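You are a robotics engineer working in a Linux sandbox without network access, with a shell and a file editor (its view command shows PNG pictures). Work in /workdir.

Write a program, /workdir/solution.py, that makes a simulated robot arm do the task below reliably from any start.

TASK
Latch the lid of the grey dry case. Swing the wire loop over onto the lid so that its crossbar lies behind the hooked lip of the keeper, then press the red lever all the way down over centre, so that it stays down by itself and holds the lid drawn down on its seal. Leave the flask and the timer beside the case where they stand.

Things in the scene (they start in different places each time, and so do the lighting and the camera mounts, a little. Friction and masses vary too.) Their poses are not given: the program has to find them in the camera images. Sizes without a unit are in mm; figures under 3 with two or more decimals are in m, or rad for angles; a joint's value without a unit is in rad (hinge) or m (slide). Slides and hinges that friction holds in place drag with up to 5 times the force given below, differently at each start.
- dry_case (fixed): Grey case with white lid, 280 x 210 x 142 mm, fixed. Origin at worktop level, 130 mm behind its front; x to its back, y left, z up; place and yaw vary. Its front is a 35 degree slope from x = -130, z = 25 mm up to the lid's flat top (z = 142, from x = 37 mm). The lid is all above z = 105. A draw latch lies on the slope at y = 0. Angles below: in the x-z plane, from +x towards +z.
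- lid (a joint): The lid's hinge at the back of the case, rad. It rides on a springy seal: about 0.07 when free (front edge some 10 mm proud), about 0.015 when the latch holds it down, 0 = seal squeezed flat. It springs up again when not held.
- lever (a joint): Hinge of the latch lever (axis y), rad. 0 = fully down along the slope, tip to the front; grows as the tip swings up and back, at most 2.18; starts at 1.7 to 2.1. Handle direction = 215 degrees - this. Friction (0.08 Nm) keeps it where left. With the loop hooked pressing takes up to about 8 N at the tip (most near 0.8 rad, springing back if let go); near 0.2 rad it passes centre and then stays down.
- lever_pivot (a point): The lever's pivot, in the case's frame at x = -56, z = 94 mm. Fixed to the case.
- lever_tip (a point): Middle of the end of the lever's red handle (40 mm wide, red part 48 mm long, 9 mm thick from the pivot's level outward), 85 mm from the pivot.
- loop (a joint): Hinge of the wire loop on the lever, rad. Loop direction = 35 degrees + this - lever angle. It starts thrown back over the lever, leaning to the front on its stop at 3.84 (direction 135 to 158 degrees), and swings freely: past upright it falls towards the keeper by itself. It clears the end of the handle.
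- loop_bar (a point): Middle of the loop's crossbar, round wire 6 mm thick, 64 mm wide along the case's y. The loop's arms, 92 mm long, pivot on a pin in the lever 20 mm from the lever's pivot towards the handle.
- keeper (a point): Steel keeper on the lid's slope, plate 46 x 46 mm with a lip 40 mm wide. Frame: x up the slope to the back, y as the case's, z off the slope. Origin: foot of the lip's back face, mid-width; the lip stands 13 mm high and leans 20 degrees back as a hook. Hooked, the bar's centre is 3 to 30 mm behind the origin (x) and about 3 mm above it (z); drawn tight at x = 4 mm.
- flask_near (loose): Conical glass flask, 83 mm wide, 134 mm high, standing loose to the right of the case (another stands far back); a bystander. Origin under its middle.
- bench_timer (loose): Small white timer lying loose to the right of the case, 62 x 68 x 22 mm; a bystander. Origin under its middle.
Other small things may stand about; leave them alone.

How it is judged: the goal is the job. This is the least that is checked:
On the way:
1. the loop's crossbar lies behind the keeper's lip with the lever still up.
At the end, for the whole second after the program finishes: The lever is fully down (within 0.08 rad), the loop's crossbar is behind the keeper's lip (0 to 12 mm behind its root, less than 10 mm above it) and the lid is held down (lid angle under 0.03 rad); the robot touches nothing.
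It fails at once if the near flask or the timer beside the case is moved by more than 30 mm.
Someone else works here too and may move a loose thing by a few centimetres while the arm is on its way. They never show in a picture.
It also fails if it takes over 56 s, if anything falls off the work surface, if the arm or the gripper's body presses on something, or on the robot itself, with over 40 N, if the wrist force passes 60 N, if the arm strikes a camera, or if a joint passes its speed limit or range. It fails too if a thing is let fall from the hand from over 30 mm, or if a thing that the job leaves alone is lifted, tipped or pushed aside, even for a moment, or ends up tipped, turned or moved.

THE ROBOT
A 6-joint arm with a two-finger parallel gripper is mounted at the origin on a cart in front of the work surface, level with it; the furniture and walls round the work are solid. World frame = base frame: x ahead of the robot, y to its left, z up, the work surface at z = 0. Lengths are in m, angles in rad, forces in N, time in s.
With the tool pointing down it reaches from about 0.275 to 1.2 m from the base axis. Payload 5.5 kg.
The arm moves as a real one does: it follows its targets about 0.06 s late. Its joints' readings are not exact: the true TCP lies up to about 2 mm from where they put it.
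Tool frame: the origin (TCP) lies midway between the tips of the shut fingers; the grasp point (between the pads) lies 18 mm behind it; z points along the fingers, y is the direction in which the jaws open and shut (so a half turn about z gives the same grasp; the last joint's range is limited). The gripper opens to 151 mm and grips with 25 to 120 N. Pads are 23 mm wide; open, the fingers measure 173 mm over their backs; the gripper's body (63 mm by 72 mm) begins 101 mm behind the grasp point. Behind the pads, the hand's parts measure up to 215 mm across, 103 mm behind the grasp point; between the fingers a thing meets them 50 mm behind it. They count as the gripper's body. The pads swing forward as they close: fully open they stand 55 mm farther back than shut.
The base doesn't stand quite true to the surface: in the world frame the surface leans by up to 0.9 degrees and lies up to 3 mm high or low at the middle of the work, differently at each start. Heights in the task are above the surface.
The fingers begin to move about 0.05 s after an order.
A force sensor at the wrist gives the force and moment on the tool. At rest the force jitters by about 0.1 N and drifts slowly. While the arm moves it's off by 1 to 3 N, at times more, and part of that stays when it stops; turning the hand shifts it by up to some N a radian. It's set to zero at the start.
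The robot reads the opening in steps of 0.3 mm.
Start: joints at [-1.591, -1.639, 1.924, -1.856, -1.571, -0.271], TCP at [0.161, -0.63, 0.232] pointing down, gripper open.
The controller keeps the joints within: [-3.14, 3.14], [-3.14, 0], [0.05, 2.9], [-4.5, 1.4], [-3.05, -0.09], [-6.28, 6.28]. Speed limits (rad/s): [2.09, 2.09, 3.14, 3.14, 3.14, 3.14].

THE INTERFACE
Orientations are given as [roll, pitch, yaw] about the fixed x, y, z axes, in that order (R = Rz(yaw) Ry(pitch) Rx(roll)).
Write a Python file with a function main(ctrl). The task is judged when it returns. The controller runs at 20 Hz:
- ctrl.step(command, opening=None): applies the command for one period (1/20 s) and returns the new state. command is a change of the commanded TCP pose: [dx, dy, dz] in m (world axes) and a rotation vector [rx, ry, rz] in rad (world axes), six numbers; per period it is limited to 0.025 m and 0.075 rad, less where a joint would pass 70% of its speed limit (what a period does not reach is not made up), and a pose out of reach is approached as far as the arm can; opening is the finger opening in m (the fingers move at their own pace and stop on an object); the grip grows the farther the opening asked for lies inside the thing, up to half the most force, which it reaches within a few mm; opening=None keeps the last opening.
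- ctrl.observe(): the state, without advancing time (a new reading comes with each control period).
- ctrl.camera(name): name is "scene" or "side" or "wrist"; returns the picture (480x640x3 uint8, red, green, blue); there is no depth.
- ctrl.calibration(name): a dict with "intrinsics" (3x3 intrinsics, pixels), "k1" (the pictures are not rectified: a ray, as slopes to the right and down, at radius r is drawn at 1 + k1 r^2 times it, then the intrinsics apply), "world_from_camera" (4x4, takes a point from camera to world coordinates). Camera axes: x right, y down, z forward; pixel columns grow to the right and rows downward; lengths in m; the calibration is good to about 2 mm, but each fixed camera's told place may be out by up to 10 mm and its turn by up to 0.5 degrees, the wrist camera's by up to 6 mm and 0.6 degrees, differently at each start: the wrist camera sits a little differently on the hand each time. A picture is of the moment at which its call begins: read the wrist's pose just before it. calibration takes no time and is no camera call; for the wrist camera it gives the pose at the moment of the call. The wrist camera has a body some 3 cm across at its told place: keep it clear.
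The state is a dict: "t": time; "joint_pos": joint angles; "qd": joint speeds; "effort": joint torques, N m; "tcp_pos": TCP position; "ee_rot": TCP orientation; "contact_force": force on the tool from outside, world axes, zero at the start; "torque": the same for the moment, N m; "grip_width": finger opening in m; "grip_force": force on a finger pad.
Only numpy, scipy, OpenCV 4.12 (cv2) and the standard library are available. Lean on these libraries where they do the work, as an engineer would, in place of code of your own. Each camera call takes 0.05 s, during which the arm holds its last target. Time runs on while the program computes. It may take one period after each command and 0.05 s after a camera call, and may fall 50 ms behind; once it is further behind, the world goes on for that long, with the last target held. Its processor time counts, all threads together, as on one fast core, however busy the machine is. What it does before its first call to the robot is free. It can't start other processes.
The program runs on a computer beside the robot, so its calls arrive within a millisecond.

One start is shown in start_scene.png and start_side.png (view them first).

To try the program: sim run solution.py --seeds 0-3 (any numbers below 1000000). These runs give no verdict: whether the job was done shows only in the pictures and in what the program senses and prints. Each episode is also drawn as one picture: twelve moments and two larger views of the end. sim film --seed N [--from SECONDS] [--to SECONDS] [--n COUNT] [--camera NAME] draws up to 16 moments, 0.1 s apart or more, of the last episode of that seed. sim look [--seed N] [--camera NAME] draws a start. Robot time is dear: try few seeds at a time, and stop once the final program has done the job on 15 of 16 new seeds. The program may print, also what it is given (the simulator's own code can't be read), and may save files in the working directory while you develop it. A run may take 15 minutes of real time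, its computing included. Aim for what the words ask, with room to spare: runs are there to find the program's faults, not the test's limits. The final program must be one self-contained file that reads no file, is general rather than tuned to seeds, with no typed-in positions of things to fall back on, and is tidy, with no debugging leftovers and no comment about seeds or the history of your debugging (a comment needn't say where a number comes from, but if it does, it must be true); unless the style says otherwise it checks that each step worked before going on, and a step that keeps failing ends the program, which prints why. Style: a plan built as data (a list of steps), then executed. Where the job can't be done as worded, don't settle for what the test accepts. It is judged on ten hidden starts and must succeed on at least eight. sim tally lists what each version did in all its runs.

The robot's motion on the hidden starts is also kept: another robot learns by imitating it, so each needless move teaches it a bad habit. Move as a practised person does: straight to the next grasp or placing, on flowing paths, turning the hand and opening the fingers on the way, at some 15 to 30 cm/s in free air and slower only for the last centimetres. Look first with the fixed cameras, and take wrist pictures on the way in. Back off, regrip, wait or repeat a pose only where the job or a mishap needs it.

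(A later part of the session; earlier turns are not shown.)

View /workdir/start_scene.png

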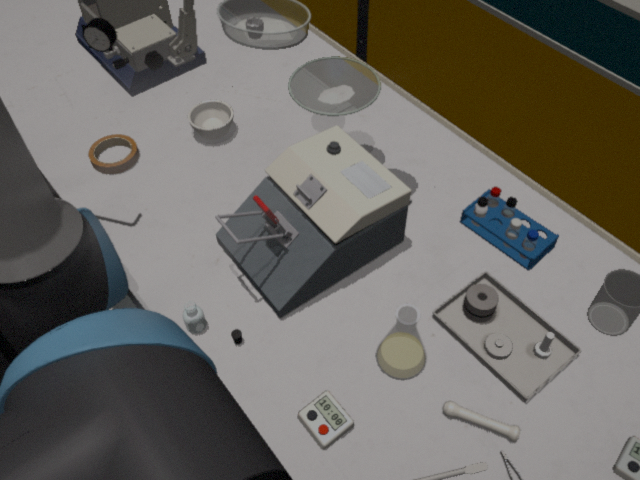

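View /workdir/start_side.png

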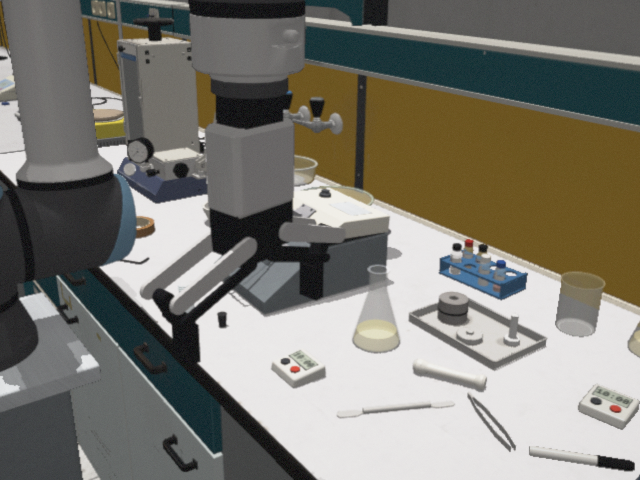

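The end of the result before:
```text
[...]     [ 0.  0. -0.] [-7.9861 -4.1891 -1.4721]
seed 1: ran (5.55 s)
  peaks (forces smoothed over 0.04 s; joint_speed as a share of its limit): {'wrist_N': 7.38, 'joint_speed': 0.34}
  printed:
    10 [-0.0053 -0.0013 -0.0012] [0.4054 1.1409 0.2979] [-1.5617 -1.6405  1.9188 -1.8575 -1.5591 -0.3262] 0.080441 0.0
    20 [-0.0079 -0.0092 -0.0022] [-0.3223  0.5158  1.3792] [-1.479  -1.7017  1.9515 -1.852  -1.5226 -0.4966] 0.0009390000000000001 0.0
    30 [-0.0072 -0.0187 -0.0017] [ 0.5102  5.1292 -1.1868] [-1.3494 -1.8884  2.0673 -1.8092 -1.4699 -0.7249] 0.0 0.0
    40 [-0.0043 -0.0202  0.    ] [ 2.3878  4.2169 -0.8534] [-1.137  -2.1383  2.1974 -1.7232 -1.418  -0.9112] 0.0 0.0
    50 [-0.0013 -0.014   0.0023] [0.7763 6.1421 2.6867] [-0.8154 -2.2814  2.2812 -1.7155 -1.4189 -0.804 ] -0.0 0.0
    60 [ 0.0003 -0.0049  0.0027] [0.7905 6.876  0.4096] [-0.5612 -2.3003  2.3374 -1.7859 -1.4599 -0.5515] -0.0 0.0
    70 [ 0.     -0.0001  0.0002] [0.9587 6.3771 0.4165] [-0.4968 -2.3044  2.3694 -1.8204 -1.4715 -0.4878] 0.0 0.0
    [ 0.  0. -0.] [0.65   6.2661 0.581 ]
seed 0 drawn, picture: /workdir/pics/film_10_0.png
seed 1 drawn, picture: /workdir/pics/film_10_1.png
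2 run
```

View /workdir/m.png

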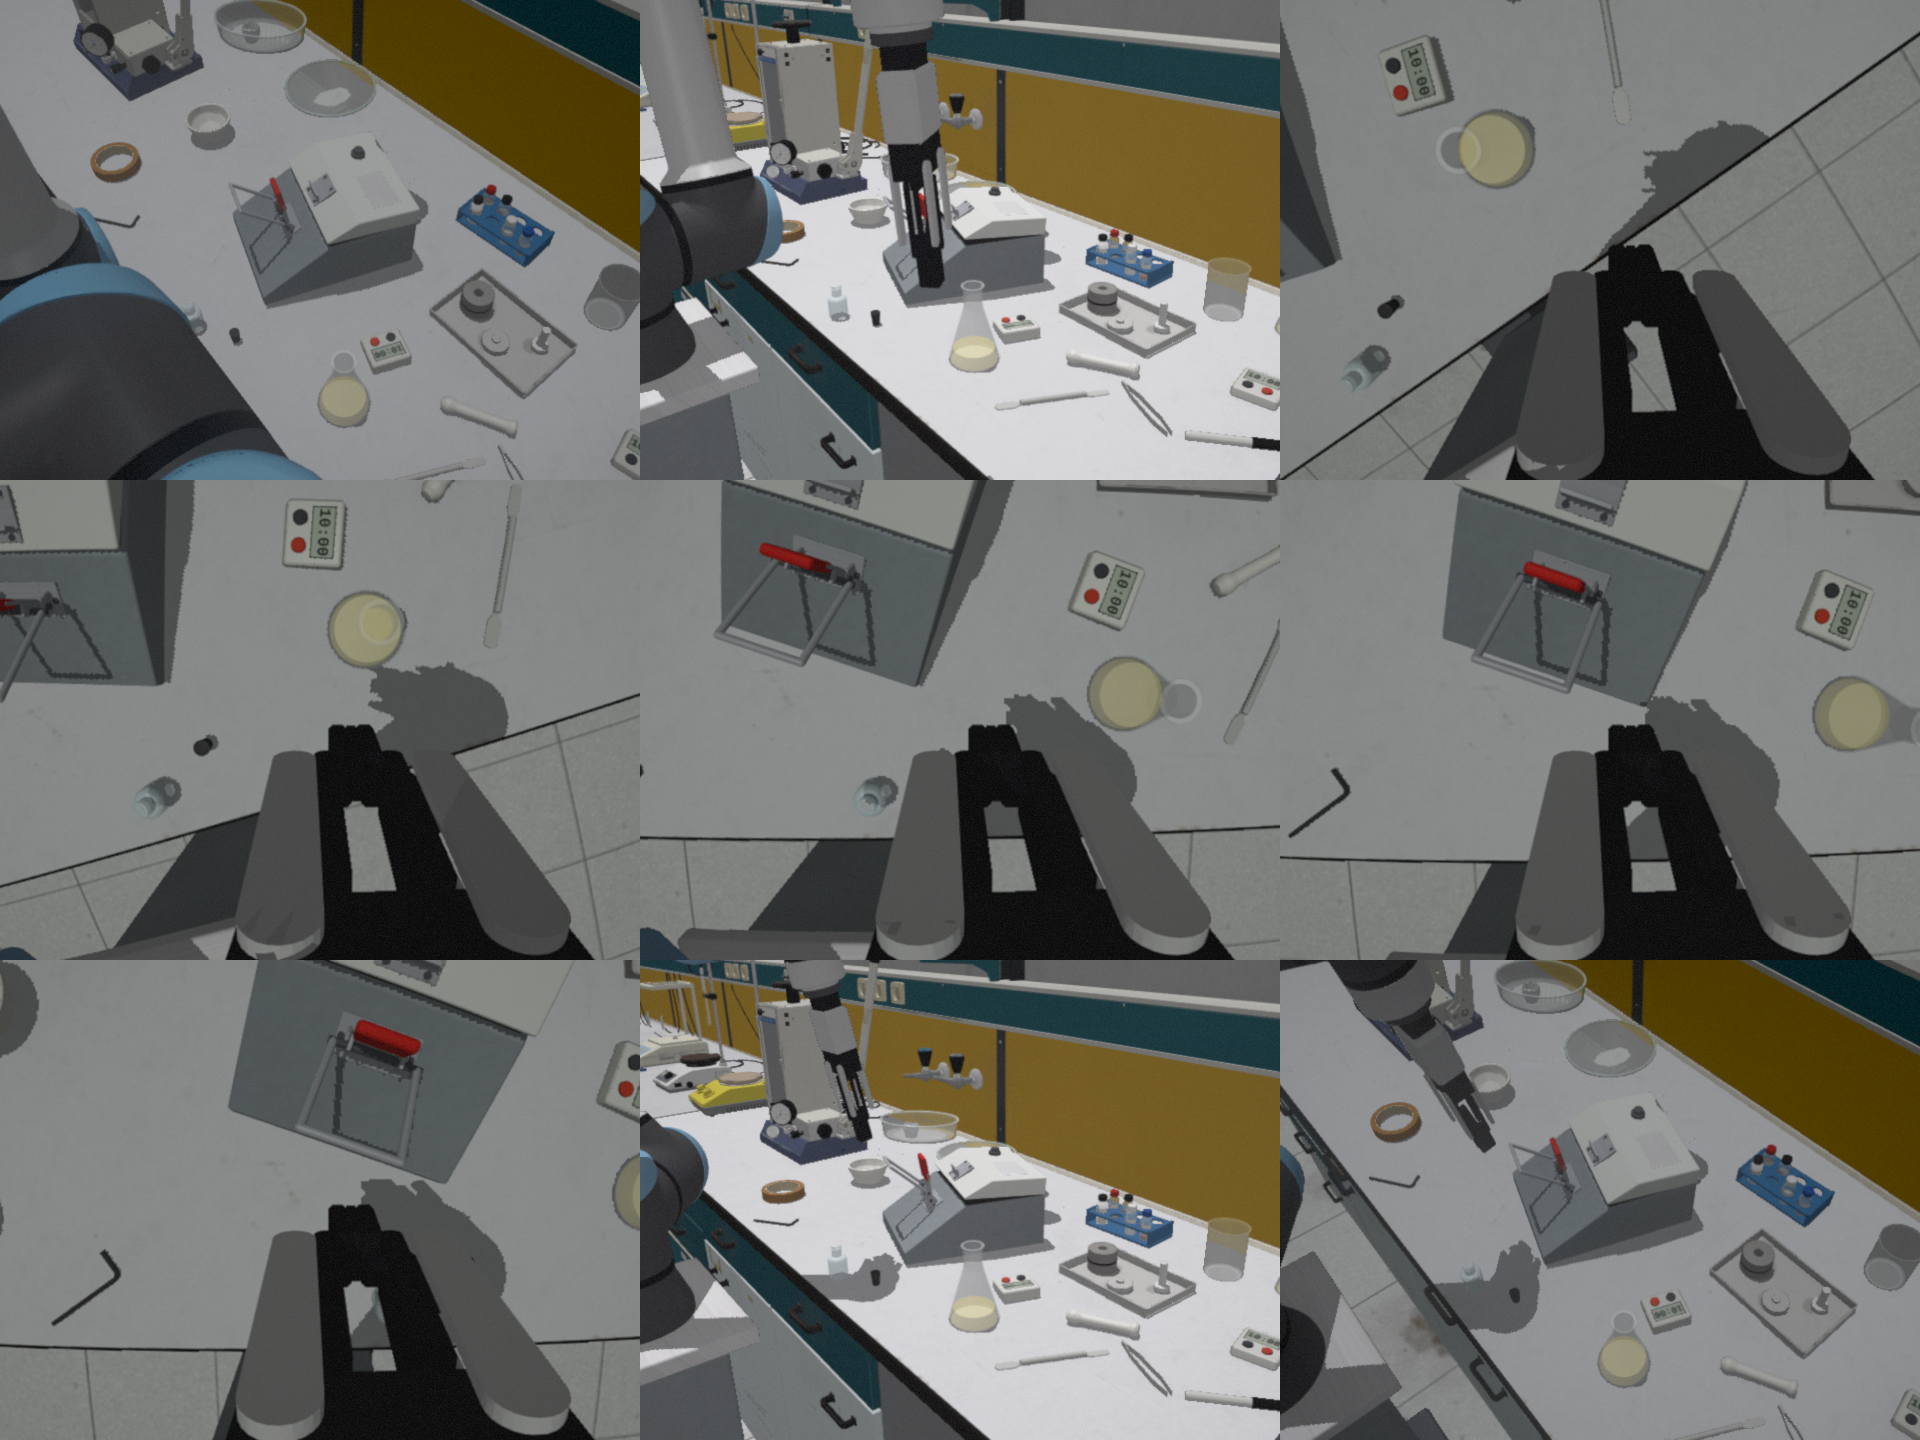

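```bash
cd /workdir; python3 -c "
import pickle,glob,cv2,numpy as np
V=pickle.load(open(sorted(glob.glob('d1/*'))[0],'rb'));I=[v[3][...,::-1] for v in V]
W=pickle.load(open(sorted(glob.glob('d1/*'))[1],'rb'));J=[v[3][...,::-1] for v in W]
z=lambda a,g=1:cv2.resize(((a/255.)**g*255).astype(np.uint8),(800,800),interpolation=cv2.INTER_CUBIC)
cv2.imwrite('m.png',np.vstack([np.hstack([z(I[7][80:280,160:360],.6),z(I[6][0:300,220:520],.5)]),np.hstack([z(J[7][80:280,140:340],.6),z(J[6][0:300,200:500],.5)])]))"
```

View /workdir/m.png

View /workdir/pics/film_10_1.png

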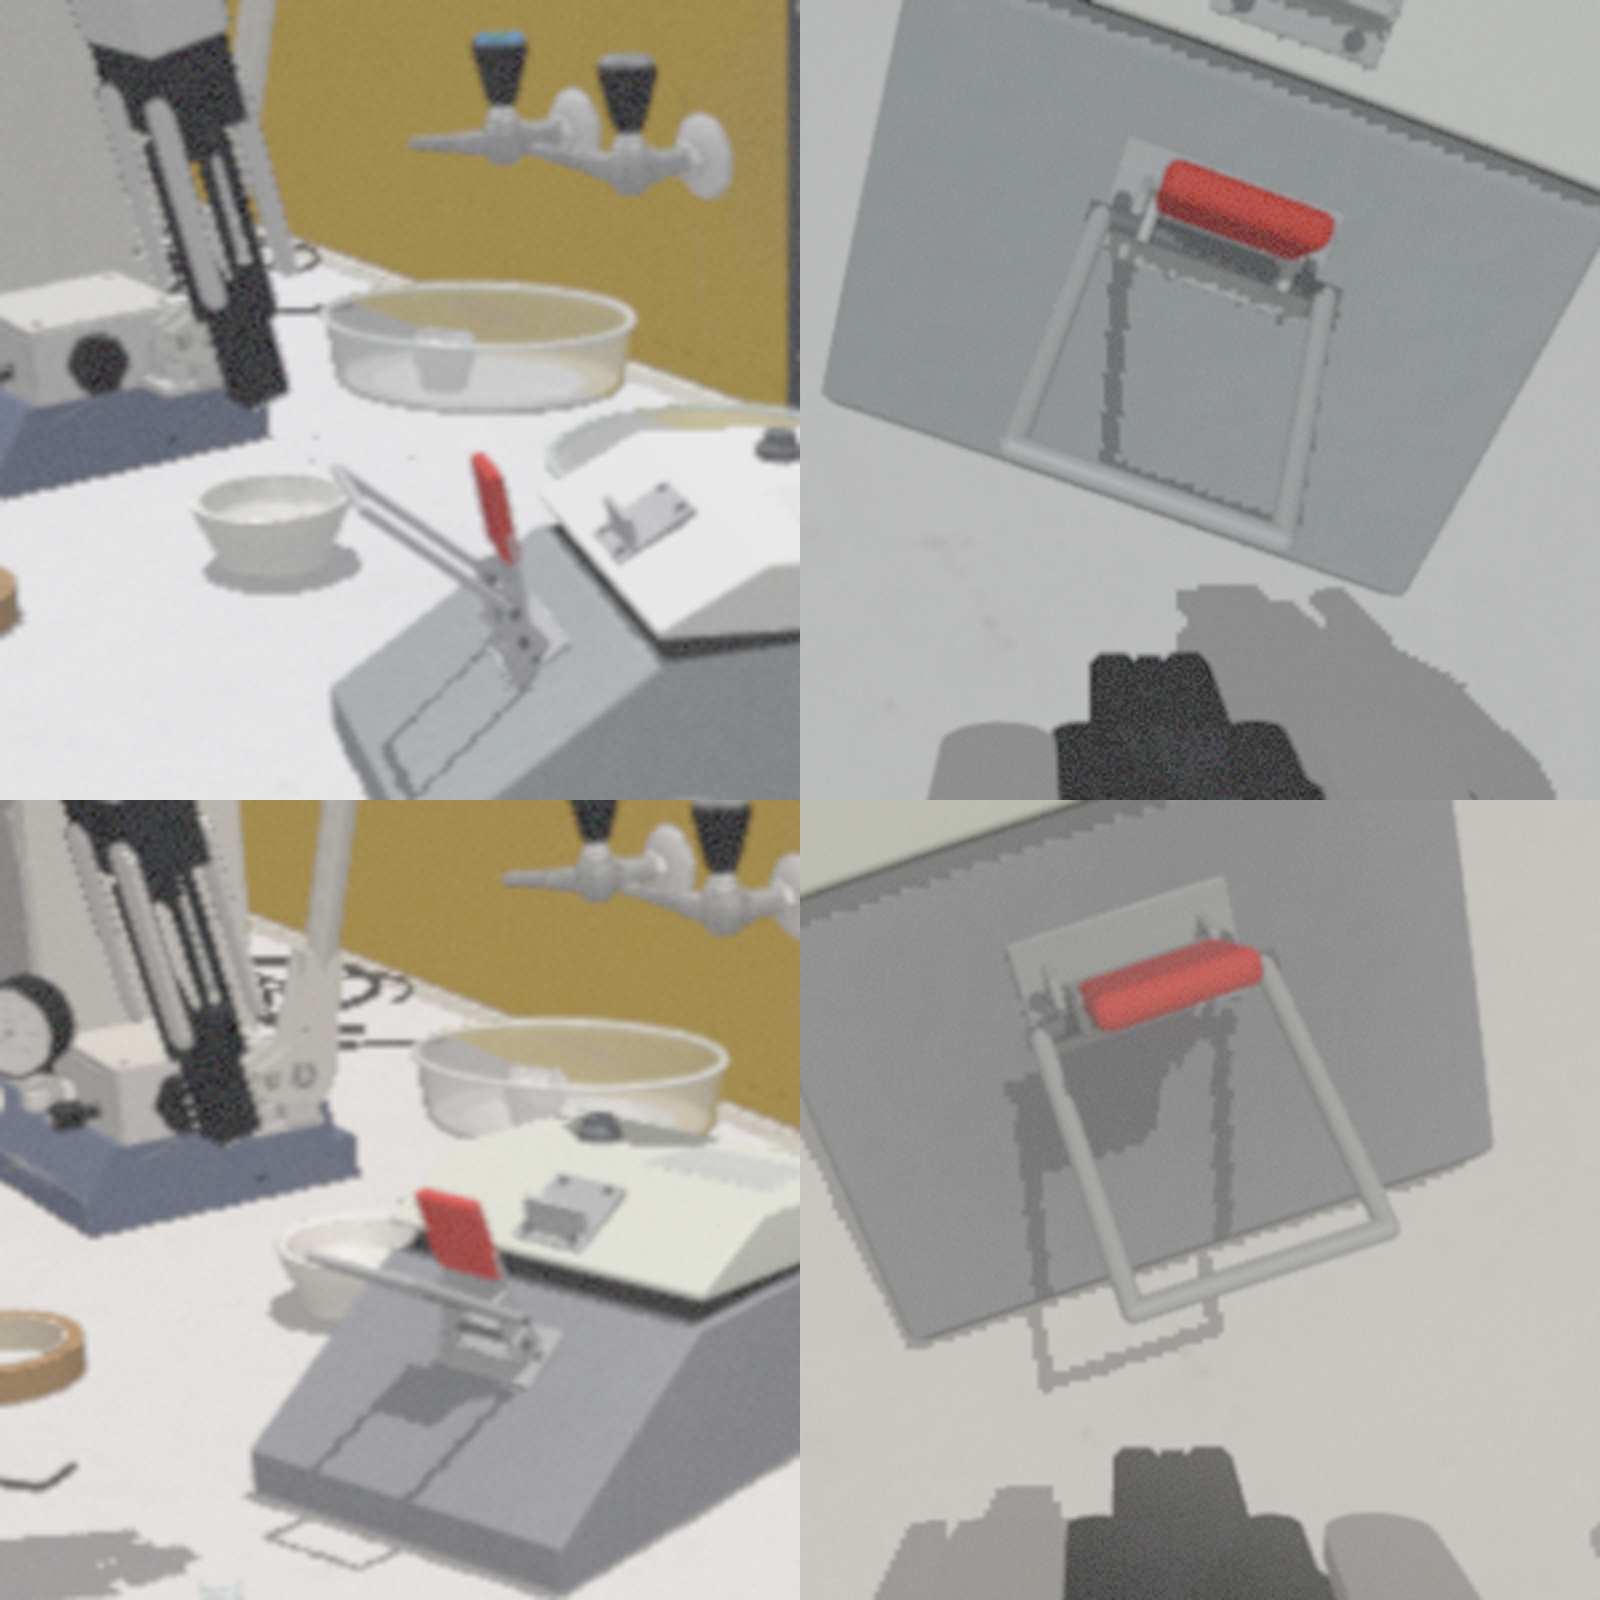

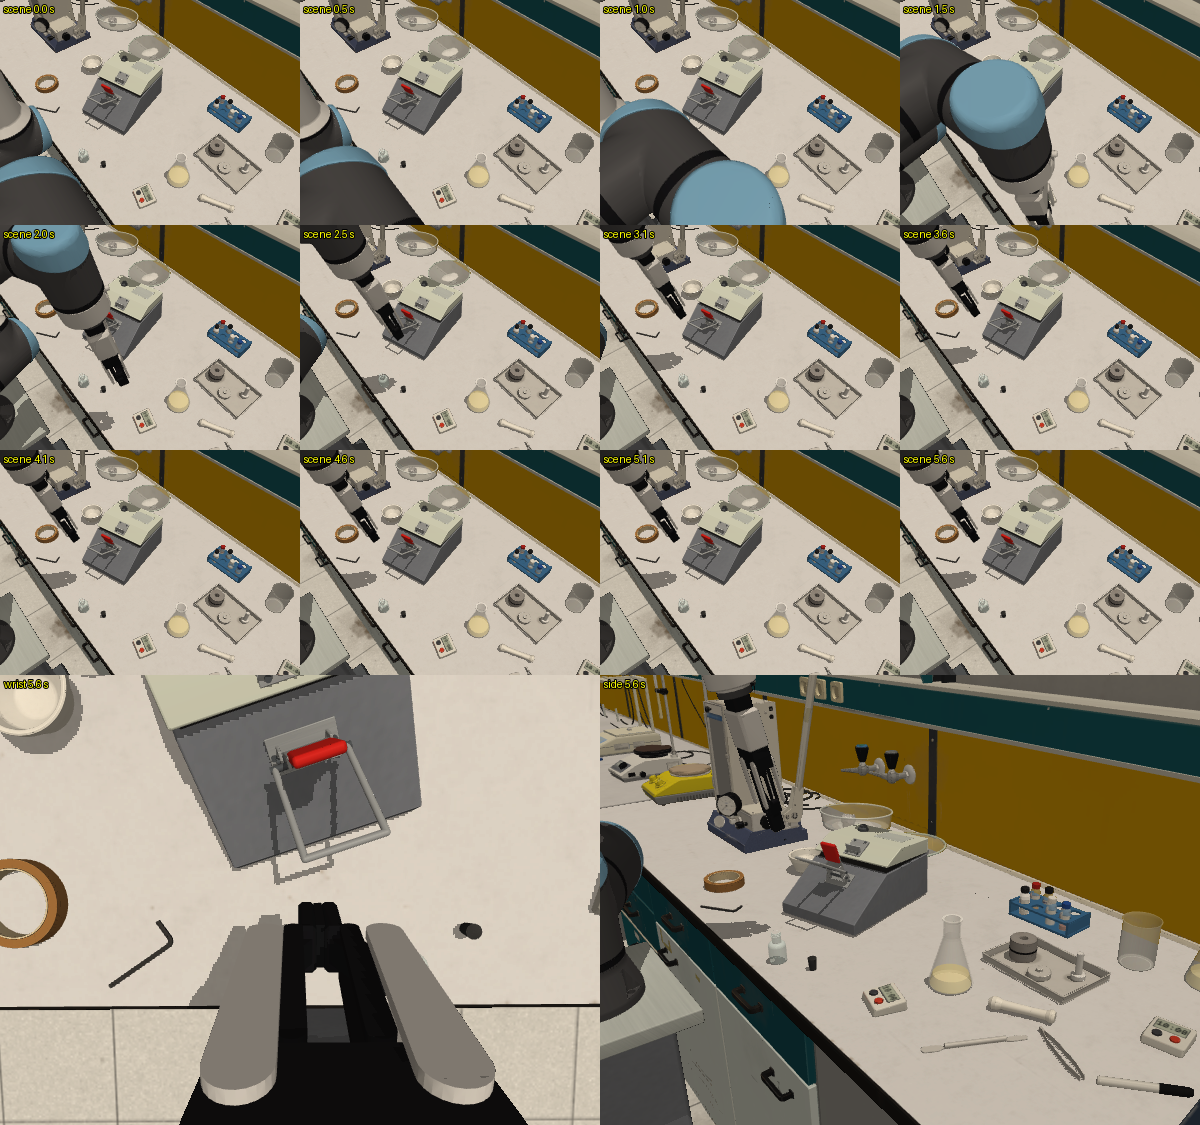

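```bash
cd /workdir; cat > vis.py <<'E'
import cv2
import numpy as np
from scipy.ndimage import map_coordinates
from scipy.optimize import least_squares
from scipy.spatial.transform import Rotation

MM = 1e-3
DEG = np.pi / 180

# ---------------------------------------------------------------- geometry
# Points in the latch's plane are (x, z) in the case's frame.
SLOPE = 35 * DEG
PIVOT = np.array([-56, 94]) * MM
LID_HINGE = np.array([150, 105]) * MM
PIN_RADIUS = 20 * MM
HANDLE_SPAN = (37 * MM, 85 * MM)        # red part, from the pivot
HANDLE_THICK = 9 * MM
HANDLE_WIDTH = 40 * MM
LOOP_LENGTH = 92 * MM
LOOP_WIDTH = 64 * MM
LOOP_STOP = 3.84
WIRE_RADIUS = 3 * MM
LID_FREE = 0.07
FINGER_HALF = 11.5 * MM                 # half the pads' width


def unit(angle):
    return np.array([np.cos(angle), np.sin(angle)])


def on_lever(lever, along, outward=0.0):
    direction = np.pi + SLOPE - lever
    return PIVOT + along * unit(direction) + outward * unit(direction - np.pi / 2)


def on_loop(lever, direction, along=LOOP_LENGTH):
    return on_lever(lever, PIN_RADIUS) + along * unit(direction)


def in_space(point, y=0.0):
    return np.array([point[0], y, point[1]])


def frame(six):
    """4x4 transform from a position and a rotation vector."""
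    matrix = np.eye(4)
    matrix[:3, :3] = cv2.Rodrigues(np.array(six[3:], float))[0]
    matrix[:3, 3] = six[:3]
    return matrix


def apply(matrix, points):
    return points @ matrix[:3, :3].T + matrix[:3, 3]


def tool_frame(state):
    rotation = Rotation.from_euler("xyz", state["ee_rot"])
    return frame(np.r_[state["tcp_pos"], rotation.as_rotvec()])


def edge_points(*edges):
    """Sample edges (from, to, count; in mm). Returns n x 2 x 3: each point and one 1 mm along."""
    pairs = []
    for a, b, count in edges:
        a, b = np.array(a) * MM, np.array(b) * MM
        for point in np.linspace(a, b, count + 2)[1:-1]:
            pairs.append([point, point + MM * (b - a) / np.linalg.norm(b - a)])
    return np.array(pairs)


SLOPE_EDGES = [((-130, -105, 25), (-130, 105, 25), 20),
               ((-130, -105, 25), (-22, -105, 100.6), 14),
               ((-130, 105, 25), (-22, 105, 100.6), 14)]
FLANK_EDGES = [((-130, -105, 0), (150, -105, 0), 20),
               ((150, -105, 0), (150, -105, 100), 8),
               ((-130, -105, 0), (-130, 105, 0), 12)]
LID_FRONT = [((-15.7, -105, 105), (-15.7, 105, 105), 20)]
LID_FLANK = [((-15.7, -105, 105), (37, -105, 142), 6),
             ((37, -105, 142), (150, -105, 142), 10)]
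FINGERTIP_EDGES = [((11.5, -9, 0), (11.5, 9, 0), 8),
                   ((11.5, -10, -3), (11.5, -10, -25), 5),
                   ((11.5, 10, -3), (11.5, 10, -25), 5)]
EDGES = {
    "scene": {"body": edge_points(*SLOPE_EDGES, *FLANK_EDGES),
              "lid": edge_points(*LID_FRONT, *LID_FLANK)},
    "wrist": {"body": edge_points(*SLOPE_EDGES),
              "lid": edge_points(*LID_FRONT),
              "hand": edge_points(*FINGERTIP_EDGES)},
}

# ---------------------------------------------------------------- perception
# One vector holds all that the pictures tell: the case's pose, its joints and the cameras' errors.
CASE, LEVER, LID = slice(0, 6), 6, 7
CAMERA_ERROR = {"scene": slice(8, 14), "wrist": slice(14, 20)}
SPREAD = np.r_[1, 1, 2.5 * MM, 0.5 * DEG, 0.5 * DEG, 10, 10, 0.02,
               [5 * MM] * 3, [0.3 * DEG] * 3, [3 * MM] * 3, [0.35 * DEG] * 3]
EXPECTED = np.zeros(20)
EXPECTED[LID] = LID_FREE
OUTLINE_DIRECTIONS = unit(np.linspace(0, 2 * np.pi, 16, endpoint=False))


def lid_frame(angle):
    hinge = in_space(LID_HINGE)
    matrix = frame([0, 0, 0, 0, angle, 0])
    matrix[:3, 3] = hinge - matrix[:3, :3] @ hinge
    return matrix


def handle_corners(lever):
    """Corners of the rectangle that, swollen by half the handle's thickness, is the handle."""
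    r = HANDLE_THICK / 2
    return np.array([in_space(on_lever(lever, along, r), side * (HANDLE_WIDTH / 2 - r))
                     for along in (HANDLE_SPAN[0] + r, HANDLE_SPAN[1] - r) for side in (-1, 1)])


class View:
    """A picture with its calibration, and the features matched in it."""

    def __init__(self, name, calibration, tool, picture):
        self.name, self.tool = name, tool
        self.intrinsics, self.k1 = np.array(calibration["intrinsics"]), calibration["k1"]
        self.pose = np.array(calibration["world_from_camera"])
        smooth = cv2.GaussianBlur(picture.astype(np.float32), (0, 0), 0.8)
        red, green, blue = cv2.split(smooth)
        self.grey = np.log((red + green + blue) / 3 + 20)
        other = np.maximum(green, blue)
        self.red = ((red > 1.5 * other + 8) & (green < blue + 0.15 * red)).astype(np.uint8)
        self.edges, self.outline = {}, None

    def project(self, x, part, points):
        """Pixels of a part's points, and the pixels per metre at each."""
        placed = self.tool if part == "hand" else frame(x[CASE])
        if part == "lid":
            placed = placed @ lid_frame(x[LID])
        camera = self.pose @ frame(x[CAMERA_ERROR[self.name]])
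        p = apply(np.linalg.solve(camera, placed), points)
        ray = p[..., :2] / p[..., 2:]
        ray *= 1 + self.k1 * (ray ** 2).sum(-1, keepdims=True)
        return ray @ self.intrinsics[:2, :2].T + self.intrinsics[:2, 2], self.intrinsics[0, 0] / p[..., 2]

    def point_at_height(self, pixel, height):
        ray = cv2.undistortPoints(np.array([[pixel]], float), self.intrinsics, np.array([self.k1, 0, 0, 0]))
        ray = self.pose[:3, :3] @ np.append(ray, 1)
        return self.pose[:3, 3] + ray * (height - self.pose[2, 3]) / ray[2]

    def gradients(self, x, part, pairs, offsets):
        """Edge points' pixels and normals, and the brightness gradient at offsets along the normals."""
        pixels, _ = self.project(x, part, pairs)
        tangents = pixels[:, 1] - pixels[:, 0]
        normals = tangents[:, ::-1] * [1, -1] / np.linalg.norm(tangents, axis=1, keepdims=True)

        def brightness(shift):
            at = pixels[:, :1] + (offsets + shift)[..., None] * normals[:, None]
            return map_coordinates(self.grey, [at[..., 1], at[..., 0]], order=1, cval=np.nan)

        return pixels[:, 0], normals, np.nan_to_num(brightness(0.5) - brightness(-0.5))

    def edge_score(self, x):
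        """How well the body's edges are borne out, 0 to 1."""
        gradient = self.gradients(x, "body", EDGES[self.name]["body"], np.arange(-3.0, 4))[2]
        return np.minimum(np.abs(gradient).max(1) / 0.1, 1).mean()

    def match_edges(self, x, reach):
        """Pair each model edge point with a strong gradient within reach pixels, the nearer the better."""
        offsets = np.arange(-reach, reach + 0.1, 0.25)
        for part, pairs in EDGES[self.name].items():
            pixels, normals, gradient = self.gradients(x, part, pairs, offsets)
            strength = np.abs(gradient)
            peak = np.zeros_like(strength, bool)
            peak[:, 1:-1] = (strength[:, 1:-1] >= strength[:, :-2]) & (strength[:, 1:-1] > strength[:, 2:])
            strength *= peak
            best = (strength * np.exp(-(offsets / reach) ** 2)).argmax(1)
            found = strength[np.arange(len(best)), best] > 0.025
            targets = pixels + offsets[best, None] * normals
            self.edges[part] = pairs[found, 0], normals[found], targets[found]

    def red_blobs(self):
        count, labels, stats, centres = cv2.connectedComponentsWithStats(self.red)
        return [(centres[i], labels == i) for i in range(1, count) if stats[i, cv2.CC_STAT_AREA] >= 20]

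    def match_handle(self, blob):
        self.outline = (cv2.findNonZero(blob.astype(np.uint8))[:, 0] @ OUTLINE_DIRECTIONS).max(0)

    def residuals(self, x):
        """Misfit of the matched features, in pixels."""
        out = [((self.project(x, part, points)[0] - targets) * normals).sum(1)
               for part, (points, normals, targets) in self.edges.items()]
        if self.outline is not None:
            pixels, scale = self.project(x, "body", handle_corners(x[LEVER]))
            reach = pixels @ OUTLINE_DIRECTIONS + (scale * HANDLE_THICK / 2)[:, None]
            out.append(reach.max(0) - self.outline)
        return np.concatenate(out)


def refine(x, views, free, evaluations=3):
    """Improve the entries `free` of x by a robust fit to the views' matched features."""
    free = np.r_[free]

    def moved(step):
        y = x.copy()
        y[free] += step * scale
        return y

    def residuals(step):
        y = moved(step)
        pixels = np.concatenate([view.residuals(y) for view in views])
        return np.r_[pixels * weights, ((y - EXPECTED) / SPREAD)[free]]

    scale = np.minimum(SPREAD, 0.02)[free]
    misfit = np.abs(np.concatenate([view.residuals(x) for view in views]))
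    weights = 1 / np.hypot(1, misfit / max(0.7, 2 * np.median(misfit)))
    return moved(least_squares(residuals, np.zeros(len(free)), max_nfev=evaluations, gtol=None).x)


def find_case(view):
    """Try each red blob as the handle, at all likely yaws and lever angles, and fit the best."""
    candidates = []
    for centre, blob in view.red_blobs():
        for lever in (1.7, 1.8, 1.9, 2.0, 2.1):
            handle = handle_corners(lever).mean(0)
            seen = view.point_at_height(centre, handle[2])
            for yaw in np.arange(-48, 49, 4) * DEG:
                x = EXPECTED.copy()
                x[5], x[LEVER] = yaw, lever
                x[:2] = seen[:2] - handle[0] * unit(yaw)
                candidates.append((view.edge_score(x), x, blob))
    _, x, blob = max(candidates, key=lambda candidate: candidate[0])
    view.match_handle(blob)
    for reach in (8, 6, 4, 3):
        view.match_edges(x, reach)
        x = refine(x, [view], (0, 1, 2, 5, LEVER))
    return x
E
cat > t1.py <<'E'
import pickle,glob,time,sys
from vis import *
np.set_printoptions(precision=4,suppress=True,linewidth=200)
def draw(v,im,x,box=None,Z=3):
    im=cv2.resize(((im[...,::-1]/255.)**.6*255).astype(np.uint8),None,fx=Z,fy=Z,interpolation=cv2.INTER_CUBIC)
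    P=lambda p:tuple(np.round((p+.5)*Z-.5).astype(int))
    for part,pairs in EDGES[v.name].items():
        for p in v.project(x,part,pairs[:,0])[0]: cv2.circle(im,P(p),2,(0,255,0),-1)
        if part in v.edges:
          for p in v.edges[part][2]: cv2.circle(im,P(p),1,(255,0,255),-1)
    for p,s in zip(*v.project(x,'body',handle_corners(x[LEVER]))): cv2.circle(im,P(p),int(s*.0045*Z),(255,255,0),1)
    d=SLOPE+LOOP_STOP-x[LEVER]
    L=np.array([in_space(on_loop(x[LEVER],d,a),y) for a,y in((0,.032),(.092,.032),(.092,-.032),(0,-.032))])
    cv2.polylines(im,[np.array([P(p) for p in v.project(x,'body',L)[0]])],False,(0,255,255),1)
    if box is None:
        c=v.project(x,'body',np.array([[0,0,.08]]))[0][0].astype(int);box=(c[0]-120,c[1]-110,240,220)
    return im[box[1]*Z:(box[1]+box[3])*Z,box[0]*Z:(box[0]+box[2])*Z]
if __name__=='__main__':
  O=[]
  for f in sorted(glob.glob('d0/*')):
    s,d=pickle.load(open(f,'rb'));t=time.time()
    v=View('scene',d['scene'][0],tool_frame(s),d['scene'][1]);x=find_case(v)
    print(x[:8],v.edge_score(x),np.median(abs(v.residuals(x))),time.time()-t);O.append(draw(v,d['scene'][1],x))
  cv2.imwrite('m.png',np.vstack([np.hstack(O[:3]),np.hstack(O[3:6])]))
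E
python3 t1.py
```

View /workdir/m.png

```text
[ 0.5992 -0.0803  0.0067  0.      0.     -0.3512  2.037   0.07  ] 0.94400406 1.201784286253968 0.08578824996948242
[ 0.5699 -0.0873 -0.003   0.      0.      0.0606  1.6728  0.07  ] 0.99713427 0.5025796380831404 0.0763845443725586
[ 0.5765 -0.0658 -0.0019  0.      0.     -0.2871  1.9301  0.07  ] 0.9854155 1.2673821510994991 0.09324002265930176
[ 0.6011  0.0456 -0.0022  0.      0.      0.3167  1.8028  0.07  ] 0.9963163 0.7982480165804611 0.07482743263244629
[ 0.6104 -0.0329  0.0017  0.      0.     -0.2955  1.9629  0.07  ] 0.9865719 0.8451075425547399 0.0919182300567627
[ 0.6019 -0.0586  0.0023  0.      0.     -0.0874  2.0878  0.07  ] 0.98095566 0.7083534735597814 0.07676291465759277
[ 0.6118  0.0182 -0.0048  0.      0.     -0.147   1.713   0.07  ] 0.98508763 0.7941004254309494 0.0758976936340332
[ 0.5976  0.035   0.0006  0.      0.     -0.2003  1.7972  0.07  ] 0.9843409 1.08009008012071 0.07531023025512695
```

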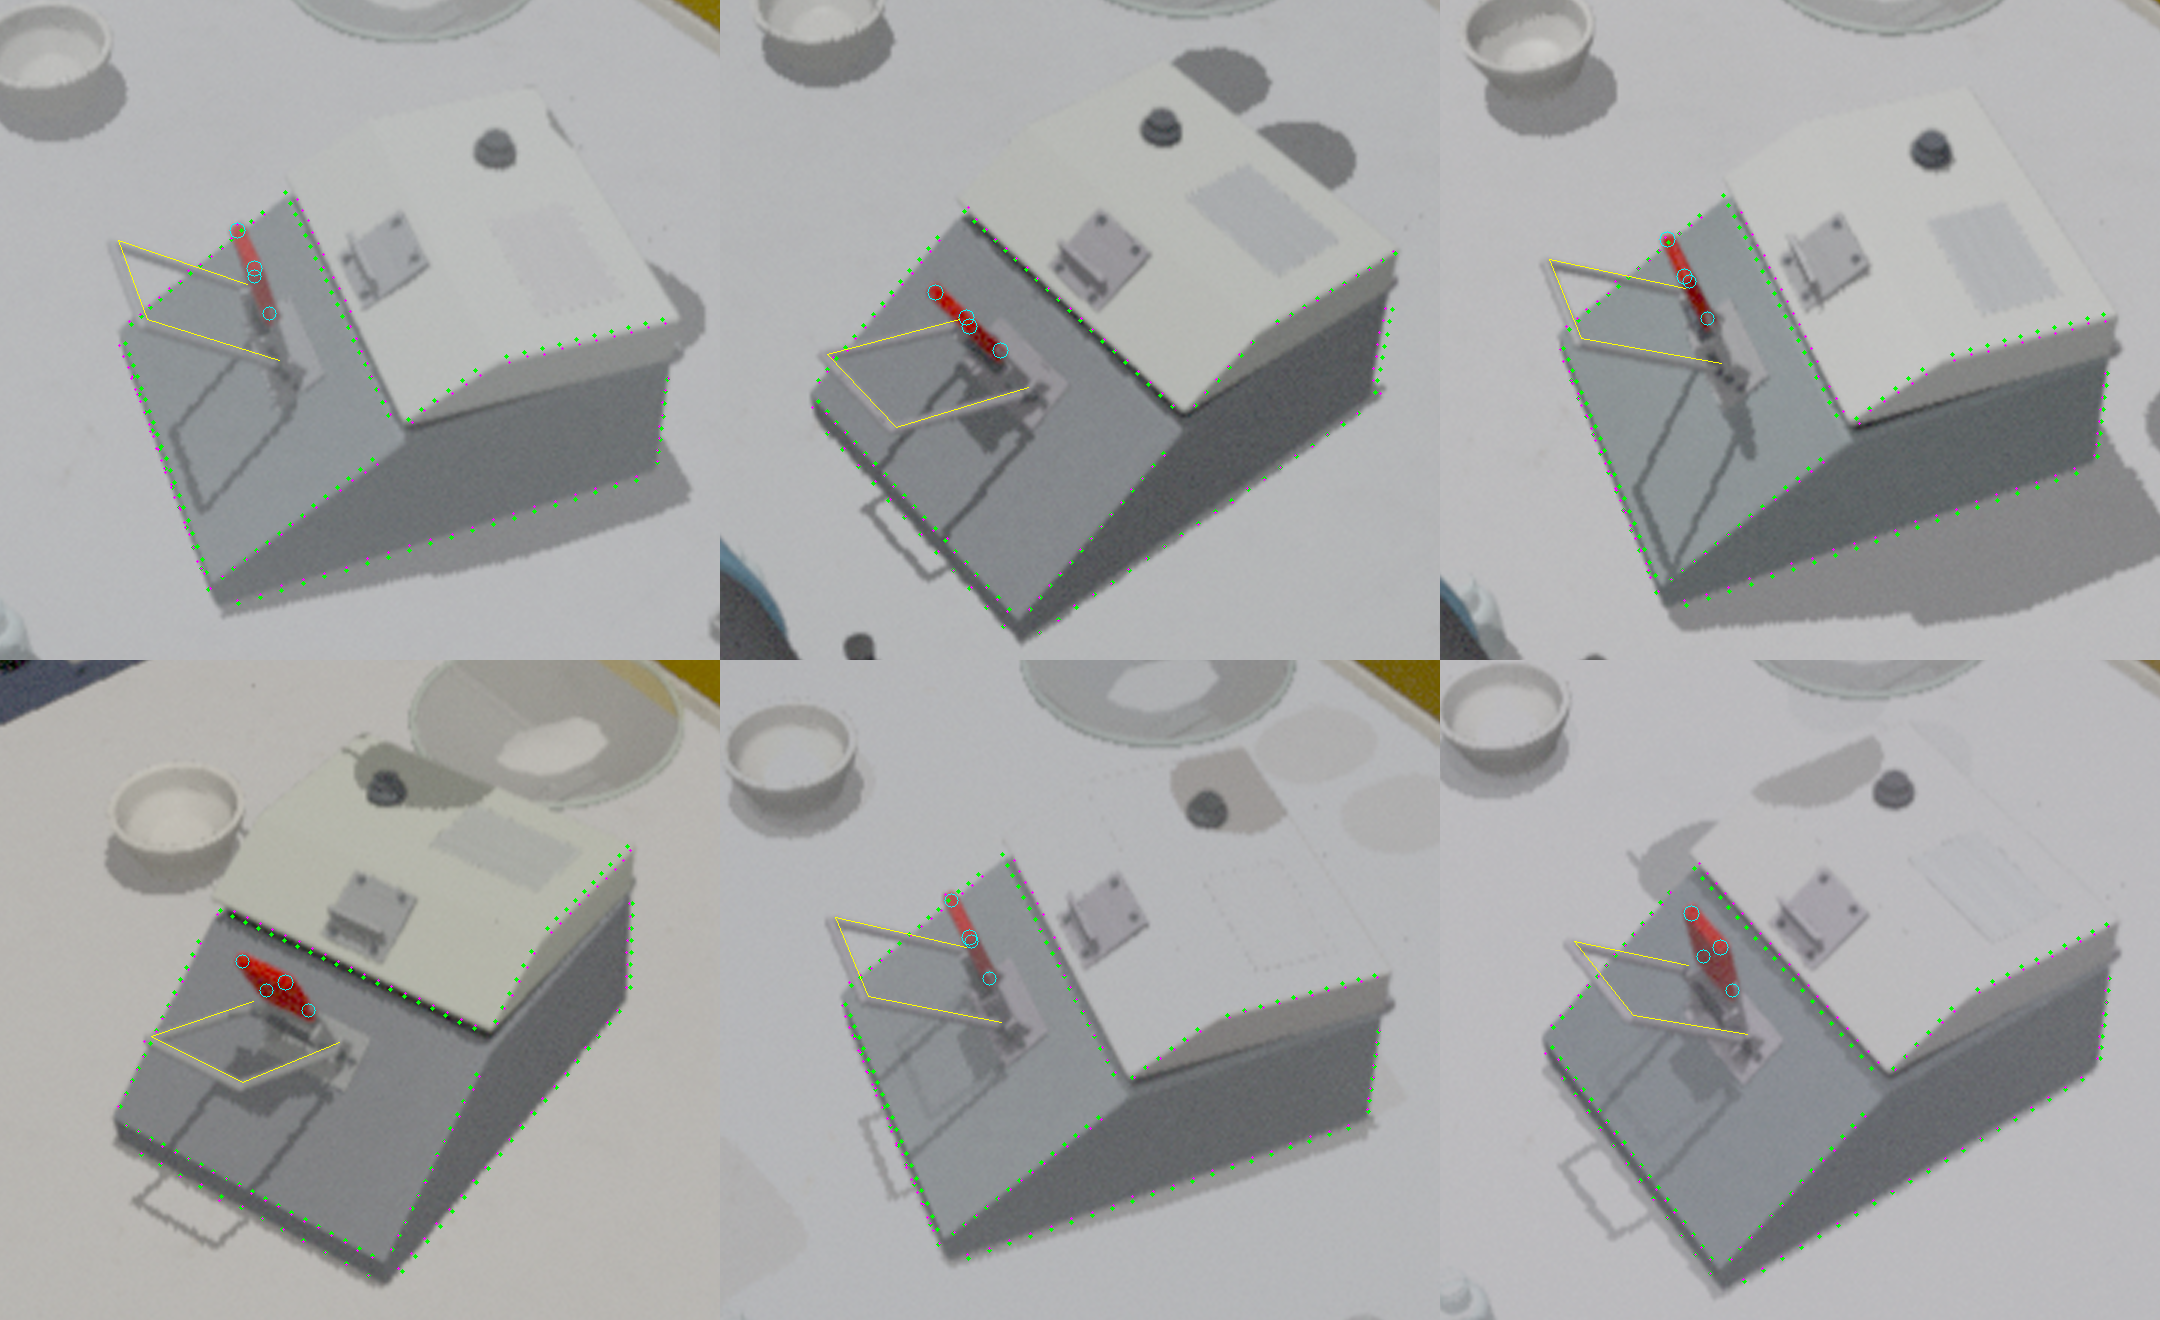

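```bash
cd /workdir; cat > t2.py <<'E'
from t1 import *
import vis
def add_view(x,views,v):
    pred=v.project(x,'body',handle_corners(x[LEVER]))[0].mean(0)
    c,b=min(v.red_blobs(),key=lambda cb:np.linalg.norm(cb[0]-pred));v.match_handle(b);views.append(v)
    x=refine(x,views,np.r_[0:20])
    for reach in (10,6,4,3):
        for w in views: w.match_edges(x,reach if w is v else 3)
        x=refine(x,views,np.r_[0:20])
    return x
if __name__=='__main__':
  O=[]
  for f in sorted(glob.glob('d1/*')):
    V=pickle.load(open(f,'rb'));mk=lambda i:View(V[i][0],V[i][2],tool_frame(V[i][1]),V[i][3])
    views=[mk(0)];x=find_case(views[0]);print(x)
    for i in (6,5,4):
        t=time.time();x=add_view(x,views,mk(i));print(x,time.time()-t)
    O.append(np.hstack([draw(views[1],V[6][3],x,(150,0,380,300)),draw(views[3],V[4][3],x,(20,0,380,300))]))
  cv2.imwrite('m.png',np.vstack(O))
E
python3 t2.py
```

View /workdir/m.png

```text
[ 0.5992 -0.0803  0.0067  0.      0.     -0.3512  2.037   0.07    0.      0.      0.      0.      0.      0.      0.      0.      0.      0.      0.      0.    ]
[ 0.6011 -0.0787 -0.0013  0.0226  0.0229 -0.3334  1.9856  0.118  -0.0013 -0.0011  0.0008 -0.0042  0.0038 -0.0068 -0.0002 -0.0022  0.0023  0.0092 -0.0002  0.0042] 0.1258256435394287
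[ 0.6009 -0.0789 -0.0027  0.0191  0.0233 -0.3325  1.9803  0.1171 -0.0017 -0.0003  0.0008 -0.0042  0.004  -0.008  -0.0002 -0.0024  0.0041  0.0085  0.0004  0.0029] 0.18594670295715332
[ 0.6003 -0.0807 -0.0039  0.0129  0.023  -0.3357  1.9808  0.1176 -0.0029 -0.0005  0.0014 -0.0058  0.0055 -0.008  -0.0013 -0.0028  0.0055  0.0067  0.0057  0.0057] 0.24364995956420898
[ 0.6011  0.0456 -0.0022  0.      0.      0.3167  1.8028  0.07    0.      0.      0.      0.      0.      0.      0.      0.      0.      0.      0.      0.    ]
[ 0.5937  0.0516 -0.0008  0.0134  0.0254  0.3196  1.789   0.1079 -0.0037 -0.0036 -0.0108 -0.0005 -0.002  -0.0007 -0.0003 -0.0002  0.0025  0.0142 -0.0052 -0.003 ] 0.12316632270812988
[ 0.5938  0.0515 -0.0019  0.007   0.0302  0.3192  1.7861  0.119  -0.0034 -0.0048 -0.0119 -0.0009 -0.0017 -0.0031 -0.0002  0.0003  0.0015  0.0157 -0.0077 -0.0022] 0.1805891990661621
[ 0.5936  0.0502 -0.0023  0.004   0.0292  0.3154  1.7962  0.1269 -0.0037 -0.0049 -0.0133 -0.0016 -0.001  -0.0031 -0.0002 -0.0003  0.0013  0.0138 -0.0079  0.0032] 0.2382676601409912
```

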